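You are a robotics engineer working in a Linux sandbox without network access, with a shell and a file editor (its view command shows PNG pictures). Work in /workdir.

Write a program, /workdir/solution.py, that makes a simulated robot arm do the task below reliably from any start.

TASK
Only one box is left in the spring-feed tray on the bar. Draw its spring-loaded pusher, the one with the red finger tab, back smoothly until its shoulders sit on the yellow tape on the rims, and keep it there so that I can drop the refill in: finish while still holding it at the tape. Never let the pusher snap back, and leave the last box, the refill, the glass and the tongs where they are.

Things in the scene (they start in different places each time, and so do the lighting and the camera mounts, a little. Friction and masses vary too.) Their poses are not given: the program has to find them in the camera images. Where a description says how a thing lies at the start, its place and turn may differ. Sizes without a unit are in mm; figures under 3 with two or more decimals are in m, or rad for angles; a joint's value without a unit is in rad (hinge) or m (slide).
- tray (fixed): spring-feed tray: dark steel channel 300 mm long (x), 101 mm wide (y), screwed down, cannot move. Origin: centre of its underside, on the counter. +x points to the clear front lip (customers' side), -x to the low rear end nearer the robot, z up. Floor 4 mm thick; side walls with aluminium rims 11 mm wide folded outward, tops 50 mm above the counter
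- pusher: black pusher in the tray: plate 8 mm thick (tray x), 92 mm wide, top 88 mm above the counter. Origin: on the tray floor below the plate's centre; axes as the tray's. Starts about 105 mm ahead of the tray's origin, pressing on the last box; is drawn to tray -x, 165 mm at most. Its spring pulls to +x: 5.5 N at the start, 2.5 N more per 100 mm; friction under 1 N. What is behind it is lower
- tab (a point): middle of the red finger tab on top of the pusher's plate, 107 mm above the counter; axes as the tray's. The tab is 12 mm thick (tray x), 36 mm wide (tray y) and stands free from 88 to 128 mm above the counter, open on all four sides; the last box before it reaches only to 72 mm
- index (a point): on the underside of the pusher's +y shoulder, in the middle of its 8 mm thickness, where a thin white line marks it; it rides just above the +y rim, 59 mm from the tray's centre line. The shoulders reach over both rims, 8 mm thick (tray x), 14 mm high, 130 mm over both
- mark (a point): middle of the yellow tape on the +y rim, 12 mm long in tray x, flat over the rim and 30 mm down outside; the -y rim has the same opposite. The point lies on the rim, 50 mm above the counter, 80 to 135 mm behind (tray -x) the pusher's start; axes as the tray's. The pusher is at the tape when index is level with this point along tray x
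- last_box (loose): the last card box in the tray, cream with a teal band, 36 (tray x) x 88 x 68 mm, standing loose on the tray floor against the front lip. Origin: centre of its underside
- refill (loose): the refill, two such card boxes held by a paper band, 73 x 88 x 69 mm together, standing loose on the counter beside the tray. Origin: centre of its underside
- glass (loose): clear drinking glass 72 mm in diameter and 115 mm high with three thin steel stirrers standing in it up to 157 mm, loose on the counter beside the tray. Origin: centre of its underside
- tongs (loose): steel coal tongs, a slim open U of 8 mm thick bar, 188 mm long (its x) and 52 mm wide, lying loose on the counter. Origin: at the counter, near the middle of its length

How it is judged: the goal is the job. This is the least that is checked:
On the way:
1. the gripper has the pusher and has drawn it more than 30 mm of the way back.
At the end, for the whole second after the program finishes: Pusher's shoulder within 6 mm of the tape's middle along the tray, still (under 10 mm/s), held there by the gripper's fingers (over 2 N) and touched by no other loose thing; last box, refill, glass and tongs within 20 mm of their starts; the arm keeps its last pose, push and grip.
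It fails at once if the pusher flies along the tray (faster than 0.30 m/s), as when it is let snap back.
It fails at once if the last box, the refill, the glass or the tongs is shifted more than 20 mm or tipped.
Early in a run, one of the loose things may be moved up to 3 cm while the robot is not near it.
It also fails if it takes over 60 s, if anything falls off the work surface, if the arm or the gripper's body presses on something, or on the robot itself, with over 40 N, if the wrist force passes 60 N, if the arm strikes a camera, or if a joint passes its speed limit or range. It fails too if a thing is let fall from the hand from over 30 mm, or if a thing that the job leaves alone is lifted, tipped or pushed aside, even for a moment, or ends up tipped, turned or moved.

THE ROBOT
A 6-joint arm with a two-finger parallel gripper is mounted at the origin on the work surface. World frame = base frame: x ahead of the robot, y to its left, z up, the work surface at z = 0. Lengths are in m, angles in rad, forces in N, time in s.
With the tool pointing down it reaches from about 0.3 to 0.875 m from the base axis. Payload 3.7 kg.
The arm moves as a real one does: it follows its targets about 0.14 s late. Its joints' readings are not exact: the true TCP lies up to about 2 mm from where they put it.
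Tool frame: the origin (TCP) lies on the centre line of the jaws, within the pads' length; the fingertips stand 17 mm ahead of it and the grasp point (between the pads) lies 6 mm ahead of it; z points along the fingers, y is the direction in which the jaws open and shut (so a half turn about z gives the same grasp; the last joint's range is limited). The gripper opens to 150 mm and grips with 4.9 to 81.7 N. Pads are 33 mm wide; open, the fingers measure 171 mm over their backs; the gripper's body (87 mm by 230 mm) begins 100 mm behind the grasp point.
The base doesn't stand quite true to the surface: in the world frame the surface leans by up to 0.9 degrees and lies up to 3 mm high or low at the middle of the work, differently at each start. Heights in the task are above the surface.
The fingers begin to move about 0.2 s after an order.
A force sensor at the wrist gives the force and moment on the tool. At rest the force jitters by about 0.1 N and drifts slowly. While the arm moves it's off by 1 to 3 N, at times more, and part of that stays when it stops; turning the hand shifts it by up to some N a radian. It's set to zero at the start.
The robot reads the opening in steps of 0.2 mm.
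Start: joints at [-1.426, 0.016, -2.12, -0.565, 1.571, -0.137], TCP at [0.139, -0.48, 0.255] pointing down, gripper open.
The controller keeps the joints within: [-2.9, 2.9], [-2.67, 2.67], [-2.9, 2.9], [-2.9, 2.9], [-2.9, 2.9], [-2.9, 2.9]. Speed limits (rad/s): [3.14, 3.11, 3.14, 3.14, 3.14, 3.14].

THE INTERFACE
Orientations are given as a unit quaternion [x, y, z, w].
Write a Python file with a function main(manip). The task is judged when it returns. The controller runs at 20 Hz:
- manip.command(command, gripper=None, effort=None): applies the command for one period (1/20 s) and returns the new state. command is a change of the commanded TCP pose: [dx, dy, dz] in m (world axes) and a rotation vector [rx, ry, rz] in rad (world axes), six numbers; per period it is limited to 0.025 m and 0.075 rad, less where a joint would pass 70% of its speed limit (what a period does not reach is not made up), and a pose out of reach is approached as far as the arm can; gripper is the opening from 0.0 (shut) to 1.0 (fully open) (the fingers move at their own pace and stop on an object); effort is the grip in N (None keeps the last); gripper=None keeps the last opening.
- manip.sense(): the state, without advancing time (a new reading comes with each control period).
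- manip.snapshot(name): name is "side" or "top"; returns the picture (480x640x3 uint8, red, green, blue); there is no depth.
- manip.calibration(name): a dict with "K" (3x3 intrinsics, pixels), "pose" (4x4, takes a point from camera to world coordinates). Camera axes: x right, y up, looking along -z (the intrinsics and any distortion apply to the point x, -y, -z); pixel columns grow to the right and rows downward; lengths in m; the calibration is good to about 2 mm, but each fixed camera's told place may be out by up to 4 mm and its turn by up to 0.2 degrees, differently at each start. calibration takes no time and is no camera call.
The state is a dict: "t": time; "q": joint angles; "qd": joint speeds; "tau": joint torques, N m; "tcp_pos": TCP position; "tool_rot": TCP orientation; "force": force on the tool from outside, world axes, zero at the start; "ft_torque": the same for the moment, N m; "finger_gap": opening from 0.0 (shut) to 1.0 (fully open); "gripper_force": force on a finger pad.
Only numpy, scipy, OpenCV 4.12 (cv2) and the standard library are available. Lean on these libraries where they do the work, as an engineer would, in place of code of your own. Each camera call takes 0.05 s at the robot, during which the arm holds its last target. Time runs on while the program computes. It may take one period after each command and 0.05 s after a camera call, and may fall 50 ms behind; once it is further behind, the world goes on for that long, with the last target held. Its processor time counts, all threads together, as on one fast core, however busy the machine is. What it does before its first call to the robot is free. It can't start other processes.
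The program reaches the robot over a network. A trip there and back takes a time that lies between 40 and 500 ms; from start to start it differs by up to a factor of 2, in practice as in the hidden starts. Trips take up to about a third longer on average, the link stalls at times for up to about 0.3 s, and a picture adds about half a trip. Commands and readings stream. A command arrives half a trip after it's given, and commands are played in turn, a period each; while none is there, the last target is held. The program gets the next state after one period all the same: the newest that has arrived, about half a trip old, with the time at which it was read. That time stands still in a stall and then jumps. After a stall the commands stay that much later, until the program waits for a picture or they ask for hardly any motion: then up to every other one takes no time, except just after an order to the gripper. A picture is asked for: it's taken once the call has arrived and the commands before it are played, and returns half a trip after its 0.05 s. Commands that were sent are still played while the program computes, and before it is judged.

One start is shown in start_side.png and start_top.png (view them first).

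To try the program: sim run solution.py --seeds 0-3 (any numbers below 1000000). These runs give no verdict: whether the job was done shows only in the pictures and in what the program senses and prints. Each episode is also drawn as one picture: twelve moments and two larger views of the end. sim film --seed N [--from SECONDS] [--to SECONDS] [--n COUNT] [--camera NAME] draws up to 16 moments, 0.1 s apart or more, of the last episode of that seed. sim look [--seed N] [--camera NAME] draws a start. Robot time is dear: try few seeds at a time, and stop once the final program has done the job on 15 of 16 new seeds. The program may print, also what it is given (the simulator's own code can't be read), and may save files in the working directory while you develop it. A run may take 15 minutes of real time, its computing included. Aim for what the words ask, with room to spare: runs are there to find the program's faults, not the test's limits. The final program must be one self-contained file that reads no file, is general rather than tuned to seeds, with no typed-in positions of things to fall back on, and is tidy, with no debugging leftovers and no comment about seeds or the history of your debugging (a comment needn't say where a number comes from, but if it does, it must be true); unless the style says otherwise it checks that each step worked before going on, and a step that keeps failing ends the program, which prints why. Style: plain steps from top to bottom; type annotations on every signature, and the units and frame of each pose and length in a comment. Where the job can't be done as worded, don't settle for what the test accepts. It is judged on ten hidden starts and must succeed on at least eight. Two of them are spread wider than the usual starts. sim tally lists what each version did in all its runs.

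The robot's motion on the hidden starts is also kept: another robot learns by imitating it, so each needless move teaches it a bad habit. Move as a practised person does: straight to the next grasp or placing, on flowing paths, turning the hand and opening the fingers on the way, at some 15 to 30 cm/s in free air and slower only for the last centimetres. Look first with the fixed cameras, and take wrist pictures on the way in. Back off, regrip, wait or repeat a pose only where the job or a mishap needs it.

View /workdir/start_side.png

View /workdir/start_top.png

```bash
cd /workdir; ls -la; sim --help; sim run --help; sim look --help; sim film --help; nproc; python3 -V
```

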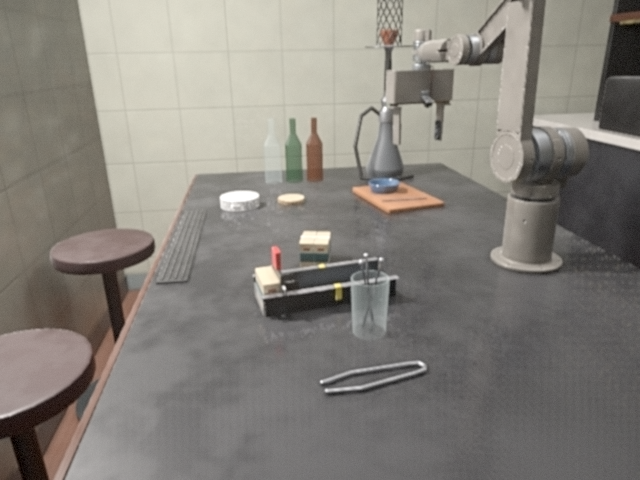

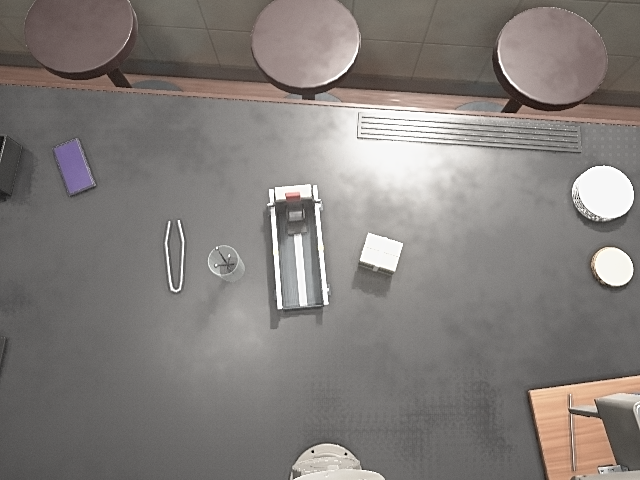

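```text
total 764
drwxr-xr-x  3 agent agent   4096 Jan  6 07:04 .
drwxr-xr-x 23 root  root    4096 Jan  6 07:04 ..
drwxr-xr-x  2 agent agent   4096 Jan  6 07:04 pics
-rw-r--r--  1 agent agent 383910 Jan  1  1970 start_side.png
-rw-r--r--  1 agent agent 384592 Jan  1  1970 start_top.png
usage: sim [-h] {run,look,film,tally} ...

positional arguments:
  {run,look,film,tally}

options:
  -h, --help            show this help message and exit
usage: sim run [-h] [--seeds SEEDS] [--film] program

positional arguments:
  program

options:
  -h, --help     show this help message and exit
  --seeds SEEDS
  --film
usage: sim look [-h] [--seed SEED] [--camera CAMERA]

options:
  -h, --help       show this help message and exit
  --seed SEED
  --camera CAMERA
usage: sim film [-h] [--seed SEED] [--from START] [--to STOP] [--n N]
                [--camera CAMERA]

options:
  -h, --help       show this help message and exit
  --seed SEED
  --from START
  --to STOP
  --n N
  --camera CAMERA
4
Python 3.13.15
```

```bash
cd /workdir; for s in 0 1 2; do sim look --seed $s; done; ls -la pics; sim tally; python3 -c "import cv2,scipy,numpy;print(cv2.__version__,scipy.__version__,numpy.__version__)"; pip list 2>/dev/null
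```

```bash
cd /workdir; python3 -c "
import cv2
a=cv2.imread('start_side.png')[220:340,230:410];b=cv2.imread('start_top.png')[170:330,240:360]
a=cv2.resize(a,None,fx=6,fy=6,interpolation=cv2.INTER_CUBIC);b=cv2.resize(b,None,fx=6,fy=6,interpolation=cv2.INTER_CUBIC)
cv2.imwrite('/tmp/a.png',a);cv2.imwrite('/tmp/b.png',b)"
```

View /tmp/a.png

View /tmp/b.png

```text
picture: /workdir/pics/look_1.png
picture: /workdir/pics/look_2.png
picture: /workdir/pics/look_3.png
total 1144
drwxr-xr-x 2 agent agent   4096 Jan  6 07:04 .
drwxr-xr-x 3 agent agent   4096 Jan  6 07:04 ..
-rw-r--r-- 1 agent agent 379962 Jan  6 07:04 look_1.png
-rw-r--r-- 1 agent agent 393810 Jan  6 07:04 look_2.png
-rw-r--r-- 1 agent agent 383717 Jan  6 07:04 look_3.png
no runs yet
4.12.0 1.16.1 2.3.5
```

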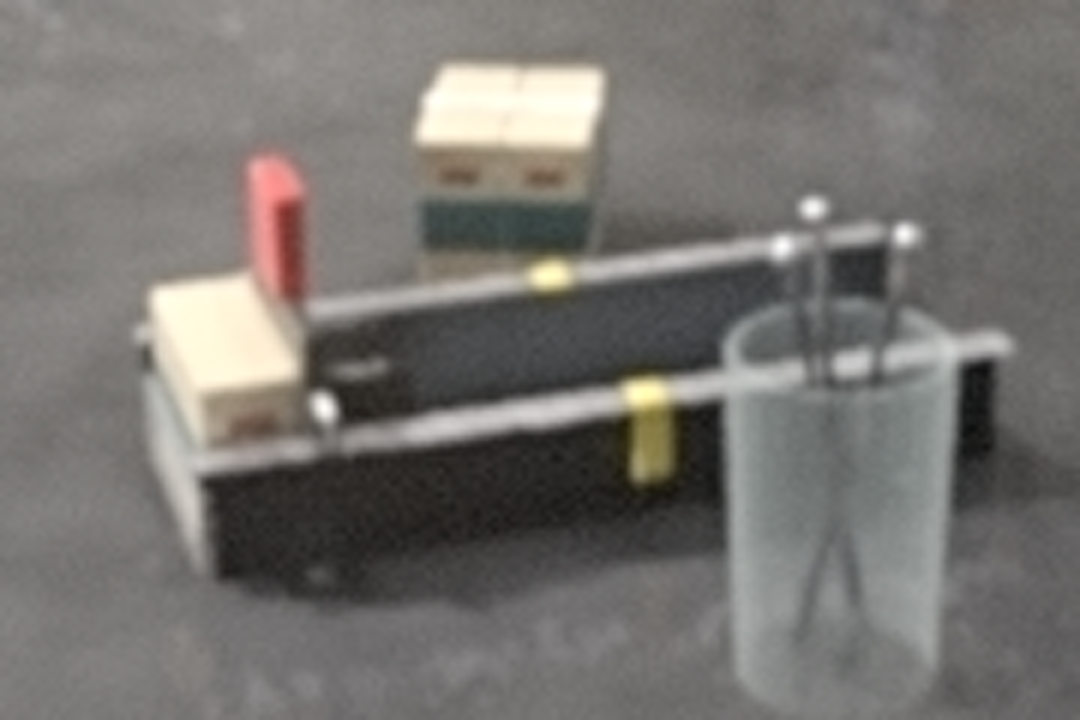

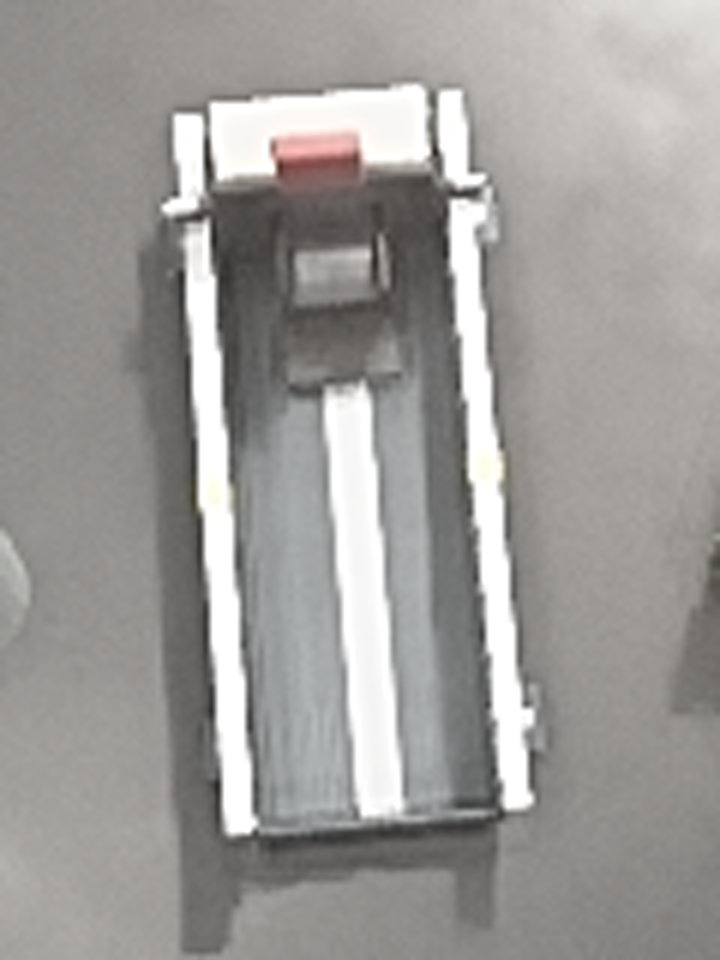

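```bash
cd /workdir; mkdir -p data; cat > cap.py <<'E'
import numpy as np, pickle, glob, time
def main(manip):
    s=manip.sense()
    d={}
    for n in ("top","side"):
        d[n]=manip.snapshot(n); d[n+"_cal"]=manip.calibration(n)
        print(n, manip.sense()["t"])
    k=len(glob.glob("/workdir/data/cap_*.pkl"))
    d["state"]=s
    pickle.dump(d,open(f"/workdir/data/cap_{time.time_ns()}.pkl","wb"))
    print(s); print(d["top_cal"]); print(d["side_cal"])
E
sim run cap.py --seeds 0-1; ls data pics
```

```text
seed 0: ran (1.97 s)
  peaks (forces smoothed over 0.04 s; joint_speed as a share of its limit): {'wrist_N': 0.02, 'joint_speed': 0.0}
  printed:
    top 0.25
    side 0.575
    {'t': 0.0, 'q': array([-1.42579986,  0.0161817 , -2.11963846, -0.56427088,  1.57080104,
           -0.13680259]), 'qd': array([ 7.77888409e-04, -3.07777658e-03, -1.76661106e-03, -1.13004721e-03,
           -1.68786601e-03,  6.67055721e-05]), 'tau': array([-4.90539370e-02, -2.09810001e+01,  1.83559163e+01, -4.77544126e+00,
           -3.58835951e-03,  2.07678340e-03]), 'tcp_pos': array([ 0.13903967, -0.48010191,  0.25527441]), 'tool_rot': array([ 7.99401031e-01, -6.00797678e-01, -2.65635456e-04, -2.66790208e-04]), 'force': array([0., 0., 0.]), 'ft_torque': array([-5.87876022e-05, -8.27160344e-04,  5.00357894e-04]), 'gripper_force': 0.0, 'finger_gap': 0.9995666666666666}
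    {'K': array([[490.52028601,   0.        , 322.48218951],
           [  0.        , 490.52028601, 241.72083668],
           [  0.        ,   0.        ,   1.        ]]), 'pose': array([[ 0.02305561,  0.97476788, -0.22202709,  0.28517673],
           [-0.99972467,  0.02151089, -0.00937332,  0.01619808],
           [-0.00436081,  0.22218207,  0.97499544,  1.21825875],
           [ 0.        ,  0.        ,  0.        ,  1.        ]])}
    {'K': array([[489.33016696,   0.        , 317.43744529],
           [  0.        , 489.33016696, 239.79153544],
           [  0.        ,   0.        ,   1.        ]]), 'pose': array([[-0.99175074, -0.05037228,  0.11786901,  0.6844926 ],
           [ 0.12811279, -0.35944534,  0.92433011,  1.09244366],
           [-0.00419315,  0.9318056 ,  0.36293351,  0.51040385],
           [ 0.        ,  0.        ,  0.        ,  1.        ]])}
seed 1: ran (1.81 s)
  peaks (forces smoothed over 0.04 s; joint_speed as a share of its limit): {'wrist_N': 0.02, 'joint_speed': 0.0}
  printed:
    top 0.1833
    side 0.4417
    {'t': 0.0, 'q': array([-1.42580471,  0.01617177, -2.11964181, -0.56427346,  1.57079473,
           -0.13679911]), 'qd': array([-0.00033694, -0.00189288, -0.00214906, -0.00062907,  0.00204287,
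            0.0015441 ]), 'tau': array([ 2.25196296e-01, -2.11439020e+01,  1.82935410e+01, -4.76359236e+00,
            2.11127362e-02,  5.18594941e-03]), 'tcp_pos': array([ 0.13903563, -0.48010223,  0.25527824]), 'tool_rot': array([ 7.99398531e-01, -6.00801007e-01, -2.64607075e-04, -2.61324291e-04]), 'force': array([0., 0., 0.]), 'ft_torque': array([0.00958726, 0.00639114, 0.00361258]), 'gripper_force': 0.0, 'finger_gap': 0.9995666666666666}
    {'K': array([[490.52028601,   0.        , 322.48218951],
           [  0.        , 490.52028601, 241.72083668],
           [  0.        ,   0.        ,   1.        ]]), 'pose': array([[-0.10928828,  0.97015774, -0.21644867,  0.30160067],
           [-0.99400757, -0.10617498,  0.02599647,  0.0472759 ],
           [ 0.00223924,  0.21799273,  0.97594782,  1.20205393],
           [ 0.        ,  0.        ,  0.        ,  1.        ]])}
    {'K': array([[489.33016696,   0.        , 317.43744529],
           [  0.        , 489.33016696, 239.79153544],
           [  0.        ,   0.        ,   1.        ]]), 'pose': array([[-0.9872506 , -0.0456631 ,  0.1524832 ,  0.70690341],
           [ 0.15891494, -0.33735233,  0.92786823,  1.09471582],
           [ 0.00907122,  0.94027033,  0.34030784,  0.49149445],
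           [ 0.        ,  0.        ,  0.        ,  1.        ]])}
2 run
data:
cap_1799219099829906354.pkl
cap_1799219099950595144.pkl

pics:
look_1.png
look_2.png
look_3.png
```

```bash
cd /workdir; sed -i '/print/d' cap.py; sim run cap.py --seeds 2-23 | grep -c ran; cat > /tmp/common.py <<'E'
import glob,pickle,numpy as np,cv2
def load(): return [pickle.load(open(f,'rb')) for f in sorted(glob.glob('/workdir/data/cap_*.pkl'))]
def proj(cal,P):
    P=np.atleast_2d(P);T=cal['pose'];c=(P-T[:3,3])@T[:3,:3];c=c*[1,-1,-1];u=c@cal['K'].T;return u[:,:2]/u[:,2:]
E
cd /tmp; python3 -c "
from common import *
D=load();print(len(D))
for n,(w,h) in (('top',(130,120)),('side',(150,100))):
  for part in (0,1):
    t=[]
    for i,d in list(enumerate(D))[part*12:part*12+12]:
        u=proj(d[n+'_cal'],[0.55,0.05,0.05])[0].astype(int)
        c=cv2.getRectSubPix(d[n][...,::-1].copy(),(2*w,2*h),(float(u[0]),float(u[1])))
        c=cv2.resize(c,None,fx=1.6,fy=1.6,interpolation=cv2.INTER_CUBIC);cv2.putText(c,str(i),(5,20),0,.7,(0,255,0),2);t.append(c)
    cv2.imwrite(f'/tmp/{n}{part}.png',np.vstack([np.hstack(t[k:k+4]) for k in (0,4,8)]))
"
```

View /tmp/top0.png

View /tmp/side0.png

View /tmp/top1.png

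View /tmp/side1.png

```text
22
24
```

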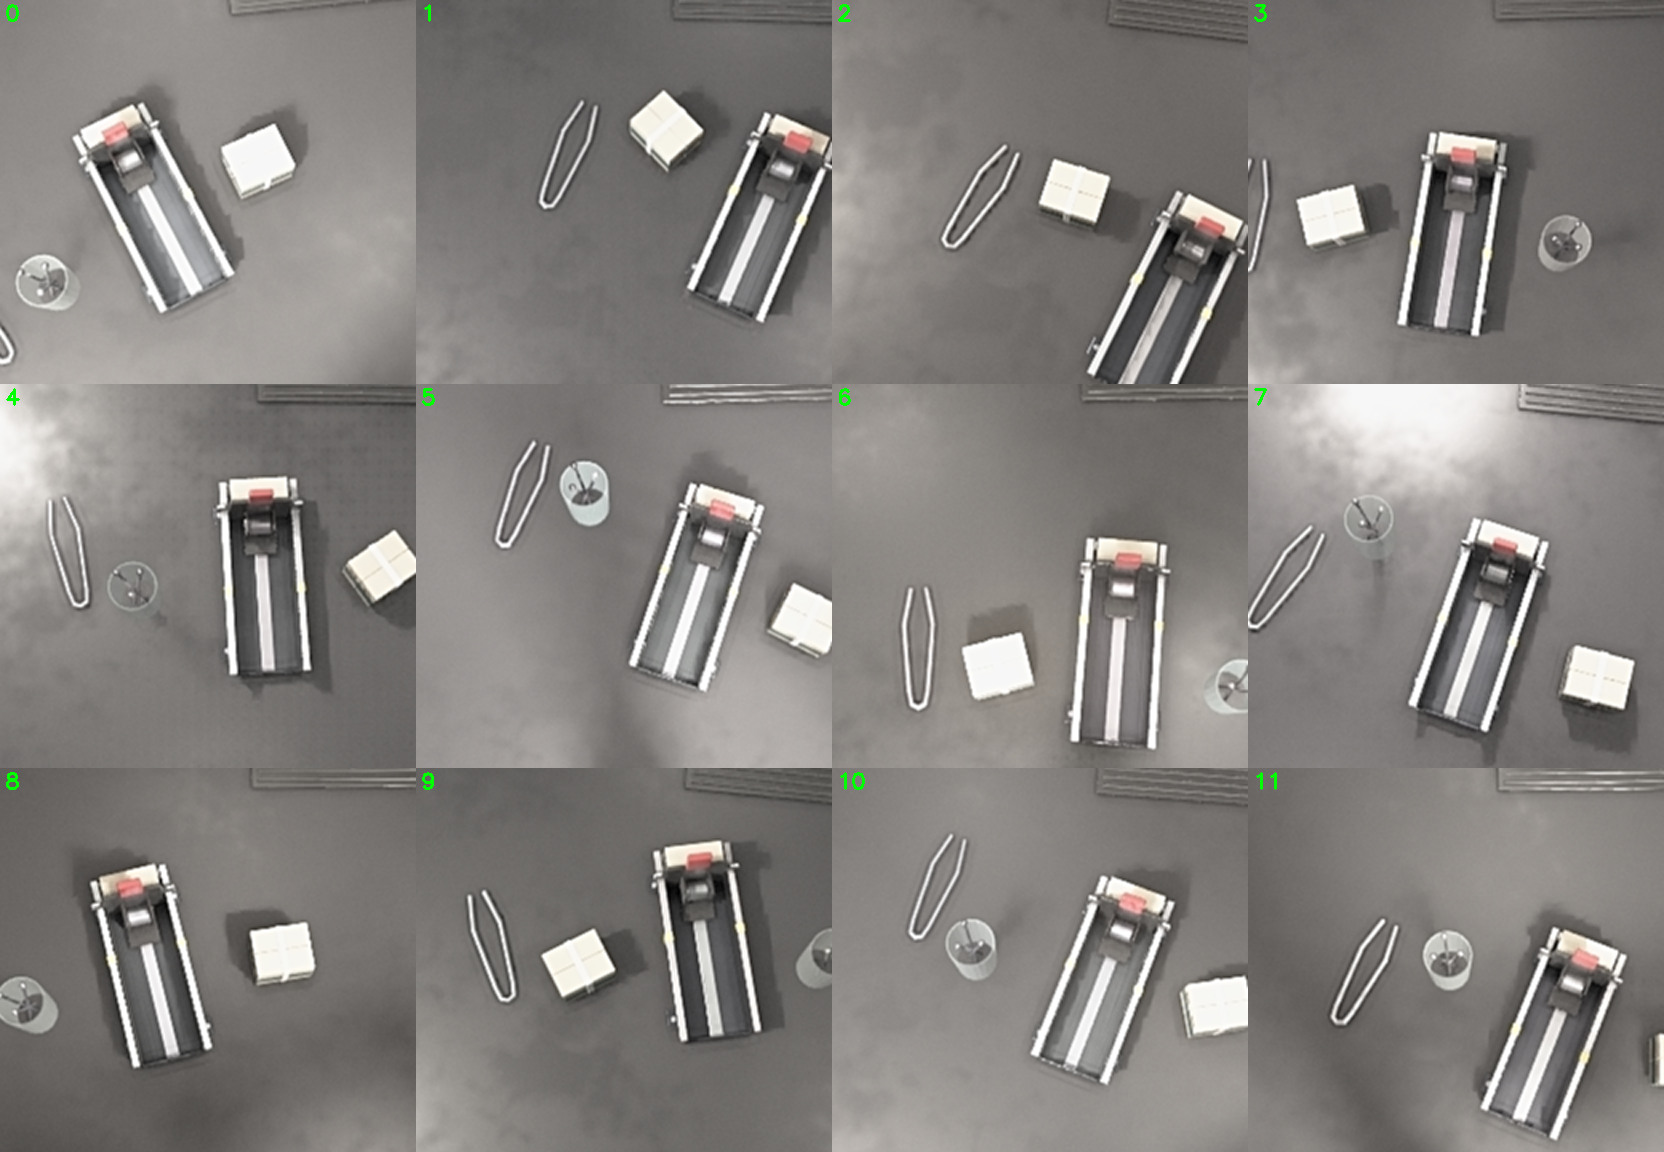

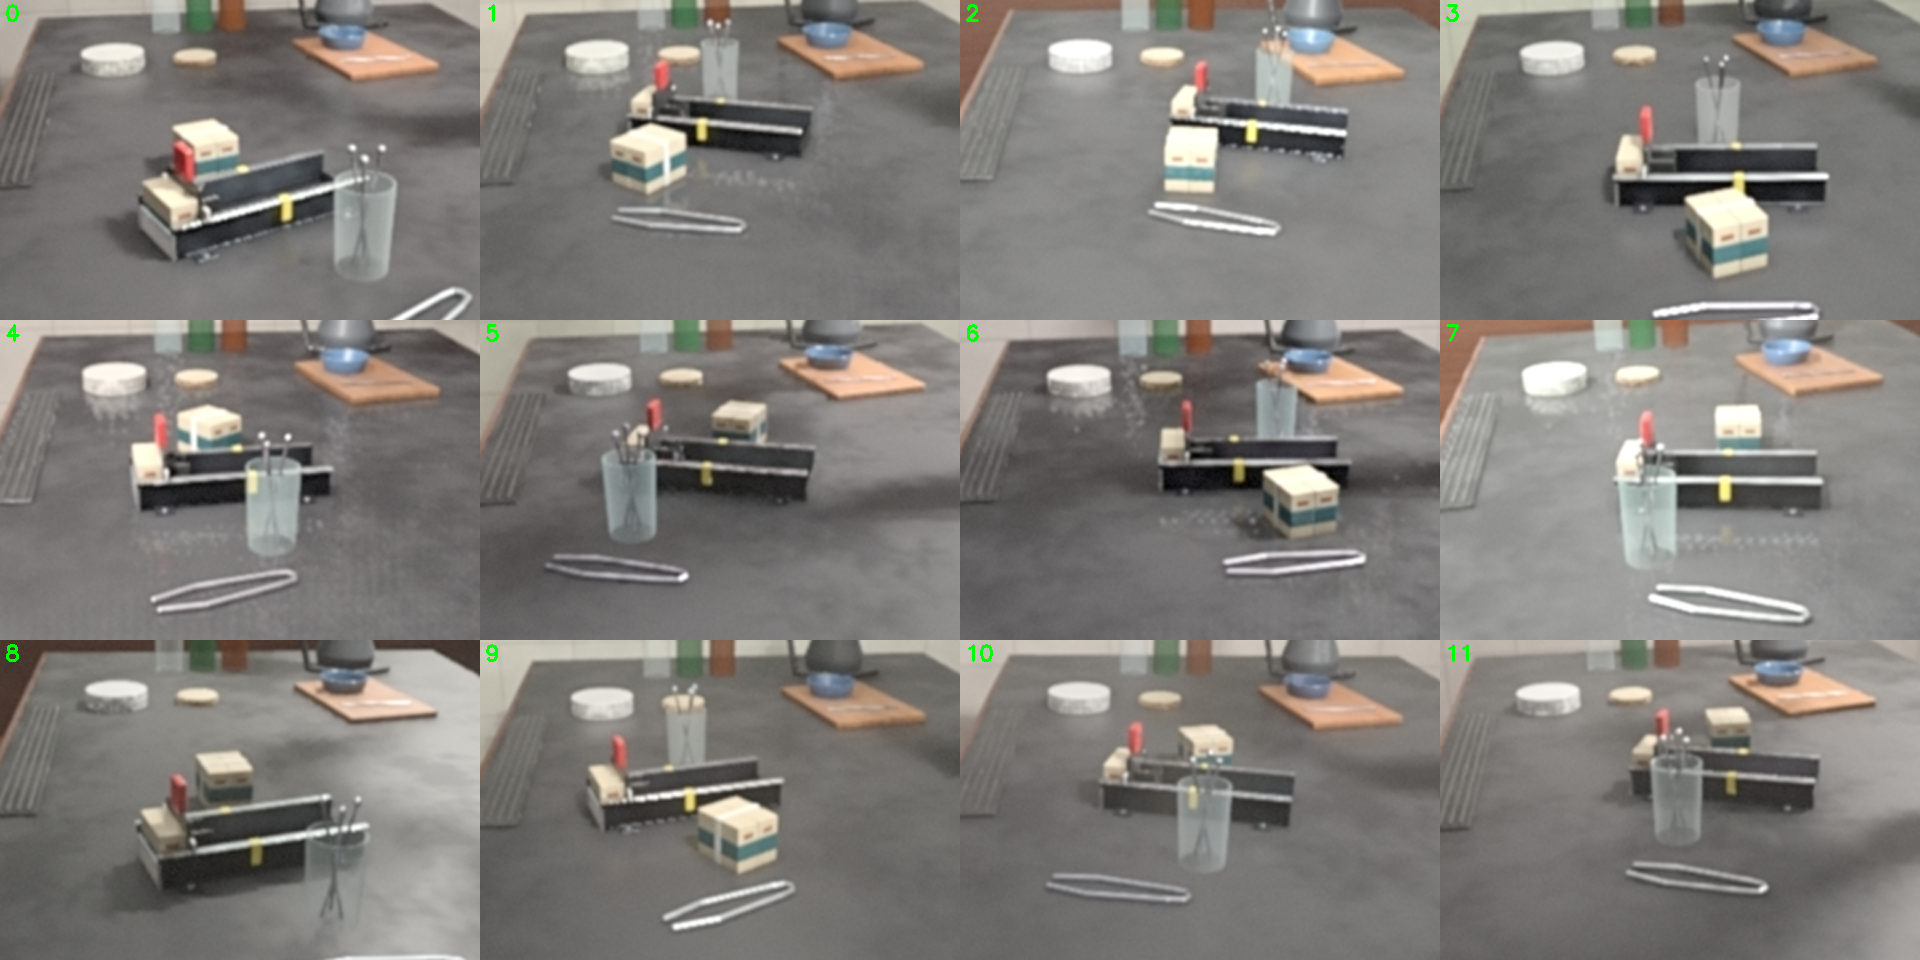

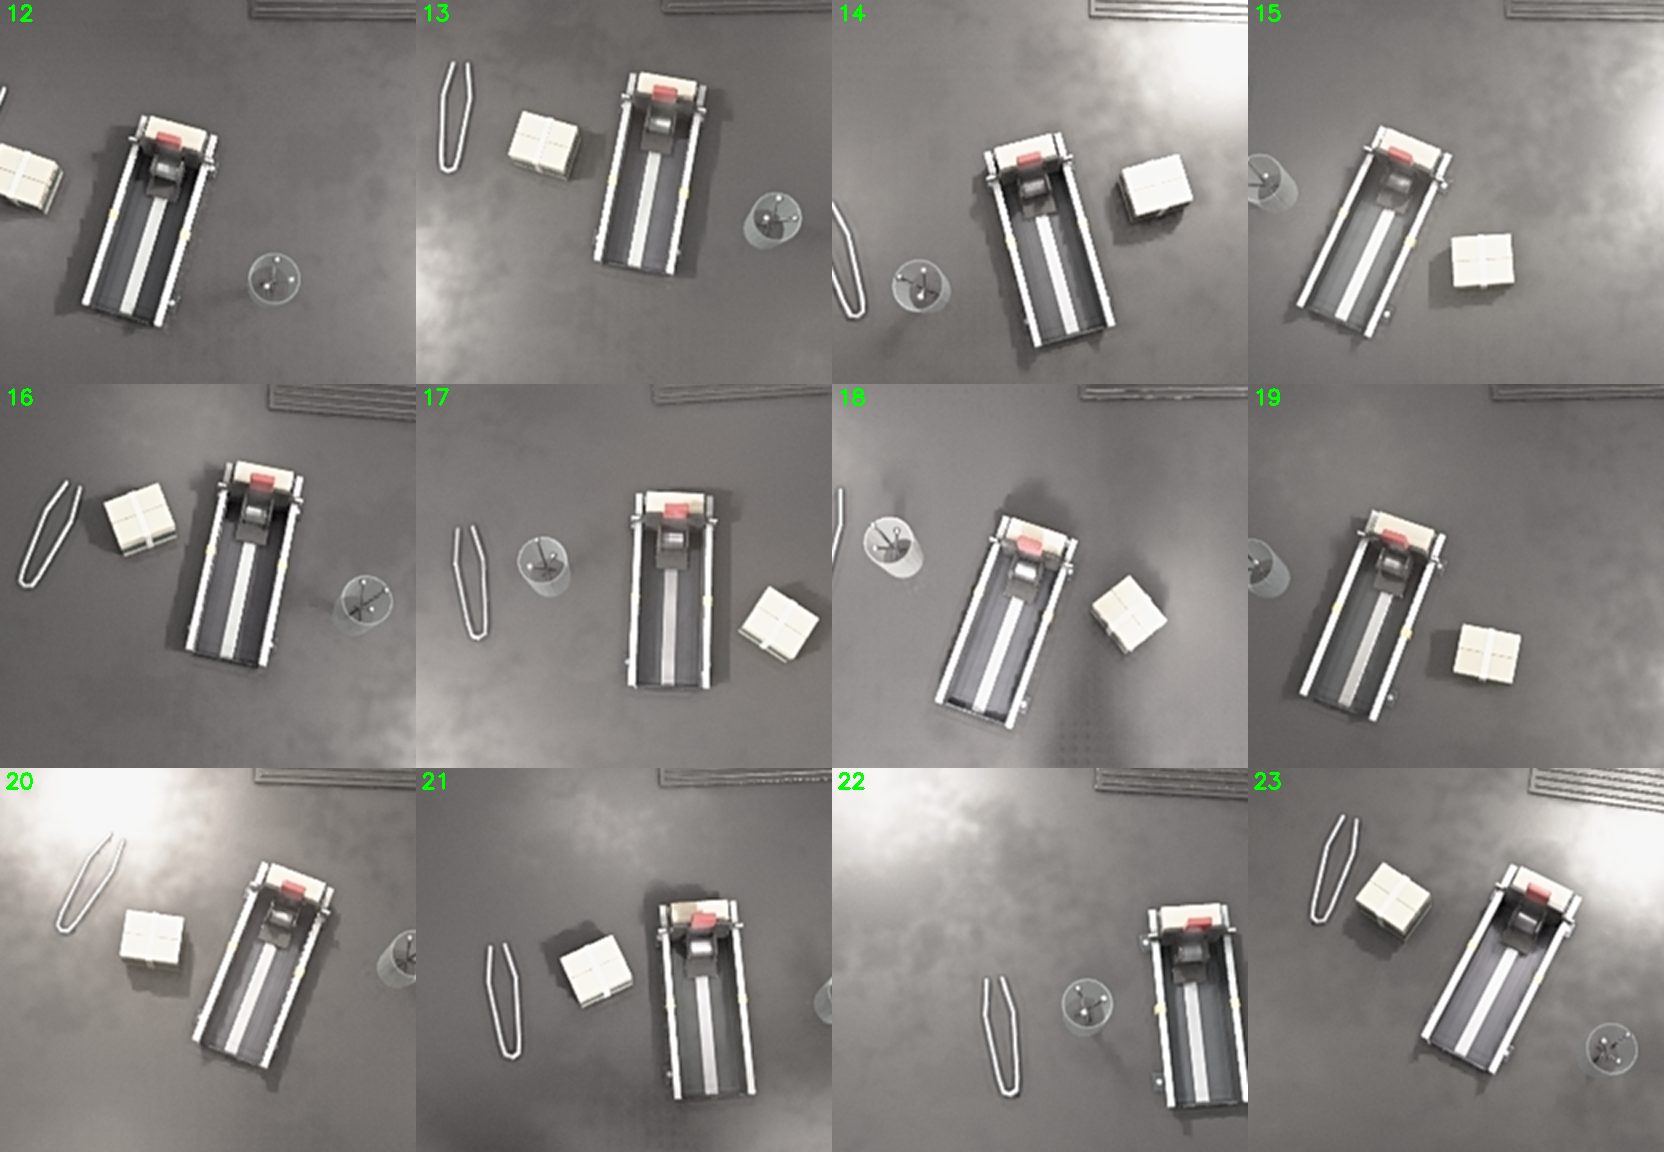

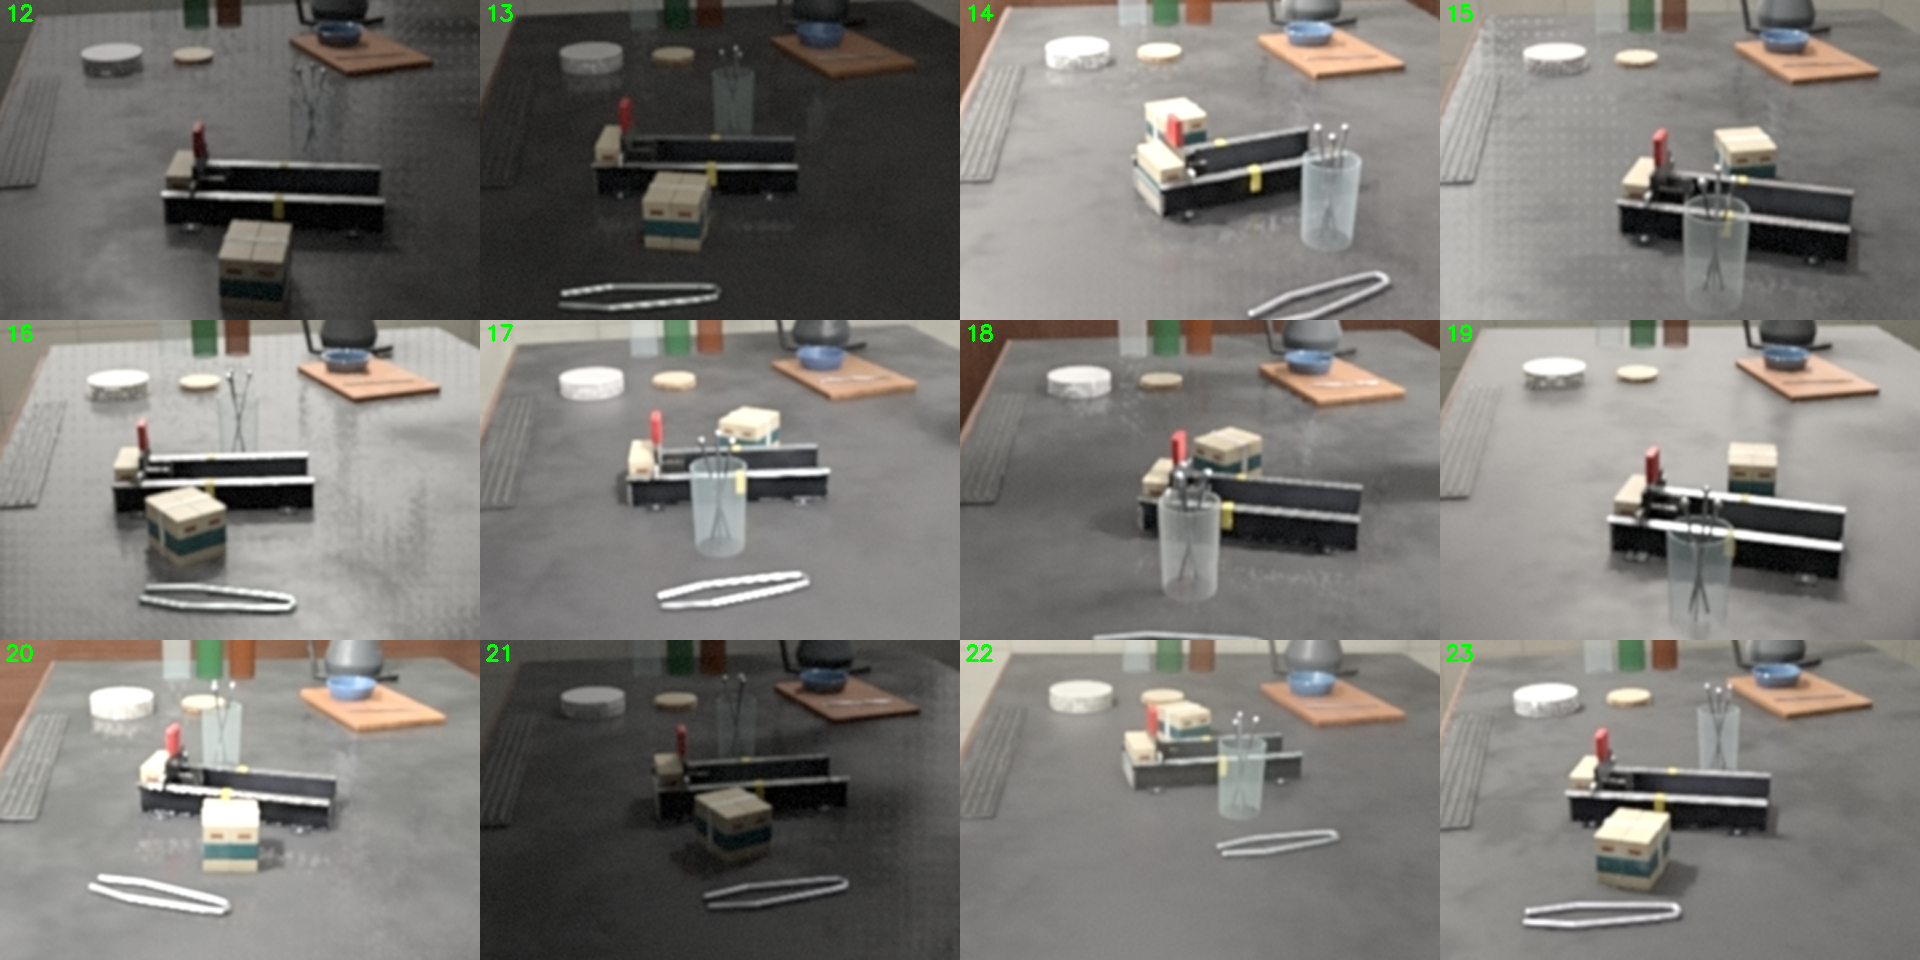

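```bash
cd /tmp; cat > v1.py <<'E'
from common import *
from scipy import ndimage as ndi
from scipy.spatial.transform import Rotation as R
D=load()
def back(cal,uv,z):
    T=cal['pose'];d=T[:3,:3]@((np.linalg.inv(cal['K'])@[uv[0],uv[1],1])*[1,-1,-1]);return T[:3,3]+d*(z-T[2,3])/d[2]
def red(im):
    f=im.astype(np.float32);return (f[...,0]-np.maximum(f[...,1],f[...,2])-np.abs(f[...,1]-f[...,2]))/(f[...,0]+20)
def samp(cal,img,P):
    u=proj(cal,P.reshape(-1,3)).astype(np.float32).reshape(*P.shape[:2],2)
    return cv2.remap(img,u[...,0],u[...,1],cv2.INTER_LINEAR)
def grid(o,yaw,xs,ys,z):
    X,Y=np.meshgrid(xs,ys);P=np.stack([X,Y,0*X],-1)@R.from_euler('z',yaw).as_matrix().T+[o[0],o[1],z];return P
if __name__=='__main__':
  tiles=[];acc=[]
  for i,d in enumerate(D):
    im=d['top'];cal=d['top_cal'];r=red(im)
    n,l,st,c=cv2.connectedComponentsWithStats((r>0.15).astype(np.uint8))
    g=im.astype(np.float32).mean(2)
    res=[]
    for k in range(1,n):
        if not 25<st[k,4]<400: continue
        o=back(cal,c[k],.108)
        for yaw in np.radians(np.arange(-60,60,1.)):
            v=samp(cal,g,grid(o,yaw,np.linspace(-.24,-.02,30),np.array([-.068,-.056,-.044,.044,.056,.068]),.05))
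            s=min(np.median(v[1]-np.maximum(v[0],v[2])),np.median(v[4]-np.maximum(v[3],v[5])))
            res.append((s,yaw,k,o))
    s,yaw,k,o=max(res,key=lambda a:a[0])
    print(i,round(s),np.degrees(yaw).round(),o.round(3),st[k,4],r[l==k].max().round(2),[(st[j,4],r[l==j].max().round(2)) for j in range(1,n) if st[j,4]>15 and j!=k])
    t=samp(cal,im,grid(o,yaw,np.arange(-.28,.07,.00075),np.arange(.08,-.08,-.00075),.05));tiles.append(t[...,::-1])
  cv2.imwrite('/tmp/r.png',np.vstack([np.hstack(tiles[k:k+4]) for k in range(0,24,4)]))
E
python3 v1.py
```

View /tmp/r.png

```text
0 119 22.0 [0.638 0.176 0.108] 159 0.37 [(np.int32(64), np.float32(0.26)), (np.int32(84), np.float32(0.19)), (np.int32(22), np.float32(0.21)), (np.int32(81), np.float32(0.35)), (np.int32(414), np.float32(0.26)), (np.int32(23), np.float32(0.17)), (np.int32(16), np.float32(0.35)), (np.int32(24), np.float32(0.25)), (np.int32(453), np.float32(0.21)), (np.int32(16), np.float32(0.26)), (np.int32(16), np.float32(0.19)), (np.int32(17), np.float32(0.18)), (np.int32(240), np.float32(0.23)), (np.int32(25), np.float32(0.29)), (np.int32(48), np.float32(0.38)), (np.int32(25), np.float32(0.19))]
1 165 -23.0 [ 0.616 -0.204  0.108] 199 0.42 [(np.int32(16), np.float32(0.19)), (np.int32(295), np.float32(0.18)), (np.int32(260), np.float32(0.19)), (np.int32(33), np.float32(0.19)), (np.int32(43), np.float32(0.18)), (np.int32(35), np.float32(0.18)), (np.int32(17), np.float32(0.19)), (np.int32(26), np.float32(0.17)), (np.int32(29), np.float32(0.18))]
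2 163 -19.0 [ 0.518 -0.195  0.108] 168 0.4 [(np.int32(75), np.float32(0.21)), (np.int32(67), np.float32(0.19)), (np.int32(18), np.float32(0.26)), (np.int32(30), np.float32(0.24)), (np.int32(29), np.float32(0.43)), (np.int32(22), np.float32(0.19)), (np.int32(124), np.float32(0.18)), (np.int32(20), np.float32(0.19))]
3 153 -10.0 [0.593 0.036 0.108] 163 0.4 [(np.int32(16), np.float32(0.2)), (np.int32(47), np.float32(0.2)), (np.int32(19), np.float32(0.17)), (np.int32(262), np.float32(0.2)), (np.int32(75), np.float32(0.2)), (np.int32(32), np.float32(0.22)), (np.int32(310), np.float32(0.2)), (np.int32(27), np.float32(0.18)), (np.int32(124), np.float32(0.2)), (np.int32(27), np.float32(0.43))]
4 149 5.0 [ 0.659 -0.026  0.108] 145 0.44 [(np.int32(17), np.float32(0.19)), (np.int32(18), np.float32(0.21)), (np.int32(42), np.float32(0.27)), (np.int32(240), np.float32(0.2)), (np.int32(21), np.float32(0.22)), (np.int32(31), np.float32(0.21)), (np.int32(16), np.float32(0.2)), (np.int32(42), np.float32(0.22)), (np.int32(69), np.float32(0.21)), (np.int32(21), np.float32(0.2)), (np.int32(28), np.float32(0.21)), (np.int32(18), np.float32(0.2)), (np.int32(53), np.float32(0.22)), (np.int32(20), np.float32(0.38))]
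5 130 -21.0 [ 0.634 -0.098  0.108] 159 0.36 [(np.int32(41), np.float32(0.19)), (np.int32(502), np.float32(0.26)), (np.int32(176), np.float32(0.2)), (np.int32(38), np.float32(0.19)), (np.int32(33), np.float32(0.24)), (np.int32(25), np.float32(0.21)), (np.int32(32), np.float32(0.23)), (np.int32(57), np.float32(0.22)), (np.int32(19), np.float32(0.17)), (np.int32(24), np.float32(0.2)), (np.int32(28), np.float32(0.27)), (np.int32(18), np.float32(0.2)), (np.int32(17), np.float32(0.19)), (np.int32(36), np.float32(0.2)), (np.int32(16), np.float32(0.17)), (np.int32(18), np.float32(0.18)), (np.int32(23), np.float32(0.18))]
6 123 -7.0 [ 0.558 -0.077  0.108] 157 0.35 [(np.int32(134), np.float32(0.18)), (np.int32(40), np.float32(0.18)), (np.int32(27), np.float32(0.43))]
7 143 -12.0 [ 0.586 -0.016  0.108] 137 0.42 [(np.int32(21), np.float32(0.19)), (np.int32(465), np.float32(0.24)), (np.int32(422), np.float32(0.24)), (np.int32(501), np.float32(0.25)), (np.int32(42), np.float32(0.47)), (np.int32(23), np.float32(0.43)), (np.int32(78), np.float32(0.22)), (np.int32(20), np.float32(0.44))]
8 148 13.0 [0.648 0.167 0.108] 180 0.45 [(np.int32(35), np.float32(0.17)), (np.int32(101), np.float32(0.18)), (np.int32(68), np.float32(0.18)), (np.int32(19), np.float32(0.17)), (np.int32(44), np.float32(0.2)), (np.int32(74), np.float32(0.22)), (np.int32(18), np.float32(0.3)), (np.int32(16), np.float32(0.19)), (np.int32(30), np.float32(0.35)), (np.int32(26), np.float32(0.19)), (np.int32(39), np.float32(0.19)), (np.int32(17), np.float32(0.17)), (np.int32(31), np.float32(0.19))]
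9 156 14.0 [ 0.699 -0.046  0.108] 168 0.44 []
10 138 -16.0 [ 0.634 -0.08   0.108] 167 0.35 [(np.int32(47), np.float32(0.17)), (np.int32(56), np.float32(0.18)), (np.int32(21), np.float32(0.17)), (np.int32(88), np.float32(0.19))]
11 161 -23.0 [ 0.538 -0.139  0.108] 153 0.32 [(np.int32(579), np.float32(0.23)), (np.int32(147), np.float32(0.2)), (np.int32(155), np.float32(0.24)), (np.int32(149), np.float32(0.22)), (np.int32(47), np.float32(0.23)), (np.int32(48), np.float32(0.21)), (np.int32(16), np.float32(0.18)), (np.int32(17), np.float32(0.18)), (np.int32(24), np.float32(0.24))]
12 155 -15.0 [0.615 0.109 0.108] 129 0.41 [(np.int32(34), np.float32(0.21)), (np.int32(23), np.float32(0.17)), (np.int32(178), np.float32(0.19)), (np.int32(24), np.float32(0.2)), (np.int32(59), np.float32(0.23)), (np.int32(79), np.float32(0.19)), (np.int32(20), np.float32(0.23))]
13 153 -10.0 [ 0.688 -0.011  0.108] 140 0.39 [(np.int32(103), np.float32(0.18)), (np.int32(17), np.float32(0.21))]
14 143 17.0 [0.585 0.07  0.108] 116 0.35 [(np.int32(33), np.float32(0.18)), (np.int32(50), np.float32(0.18)), (np.int32(51), np.float32(0.18)), (np.int32(38), np.float32(0.25)), (np.int32(18), np.float32(0.24)), (np.int32(23), np.float32(0.2)), (np.int32(18), np.float32(0.21)), (np.int32(82), np.float32(0.23)), (np.int32(24), np.float32(0.22))]
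15 125 -22.0 [0.591 0.134 0.108] 104 0.35 [(np.int32(16), np.float32(0.19)), (np.int32(23), np.float32(0.17)), (np.int32(20), np.float32(0.17))]
16 154 -7.0 [ 0.686 -0.018  0.108] 154 0.41 [(np.int32(679), np.float32(0.29)), (np.int32(507), np.float32(0.28)), (np.int32(210), np.float32(0.2)), (np.int32(21), np.float32(0.19)), (np.int32(42), np.float32(0.22)), (np.int32(31), np.float32(0.35)), (np.int32(21), np.float32(0.25)), (np.int32(68), np.float32(0.44))]
17 140 -7.0 [ 0.63  -0.033  0.108] 162 0.37 [(np.int32(429), np.float32(0.19)), (np.int32(26), np.float32(0.2)), (np.int32(27), np.float32(0.19)), (np.int32(335), np.float32(0.2)), (np.int32(27), np.float32(0.17)), (np.int32(17), np.float32(0.17))]
18 128 -19.0 [0.584 0.066 0.108] 123 0.27 [(np.int32(484), np.float32(0.24)), (np.int32(433), np.float32(0.22)), (np.int32(113), np.float32(0.21)), (np.int32(94), np.float32(0.22)), (np.int32(27), np.float32(0.21)), (np.int32(85), np.float32(0.33)), (np.int32(51), np.float32(0.24)), (np.int32(23), np.float32(0.23))]
19 156 -21.0 [0.597 0.138 0.108] 125 0.39 [(np.int32(25), np.float32(0.2)), (np.int32(47), np.float32(0.23)), (np.int32(22), np.float32(0.17)), (np.int32(39), np.float32(0.19)), (np.int32(45), np.float32(0.17)), (np.int32(33), np.float32(0.18)), (np.int32(80), np.float32(0.18))]
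20 126 -19.0 [ 0.651 -0.072  0.108] 122 0.35 [(np.int32(17), np.float32(0.19)), (np.int32(62), np.float32(0.26)), (np.int32(30), np.float32(0.22)), (np.int32(16), np.float32(0.25))]
21 152 0.0 [ 0.591 -0.07   0.108] 164 0.38 [(np.int32(571), np.float32(0.22)), (np.int32(49), np.float32(0.18)), (np.int32(144), np.float32(0.19)), (np.int32(30), np.float32(0.18))]
22 149 7.0 [ 0.604 -0.179  0.108] 136 0.52 [(np.int32(27), np.float32(0.19)), (np.int32(22), np.float32(0.19)), (np.int32(27), np.float32(0.19)), (np.int32(30), np.float32(0.27)), (np.int32(36), np.float32(0.24)), (np.int32(29), np.float32(0.21)), (np.int32(16), np.float32(0.2)), (np.int32(18), np.float32(0.2)), (np.int32(16), np.float32(0.19))]
23 132 -18.0 [ 0.651 -0.053  0.108] 142 0.44 [(np.int32(224), np.float32(0.2)), (np.int32(18), np.float32(0.39)), (np.int32(30), np.float32(0.22)), (np.int32(174), np.float32(0.24)), (np.int32(23), np.float32(0.2)), (np.int32(19), np.float32(0.39)), (np.int32(52), np.float32(0.25)), (np.int32(89), np.float32(0.25)), (np.int32(38), np.float32(0.22)), (np.int32(89), np.float32(0.23)), (np.int32(22), np.float32(0.39))]
```

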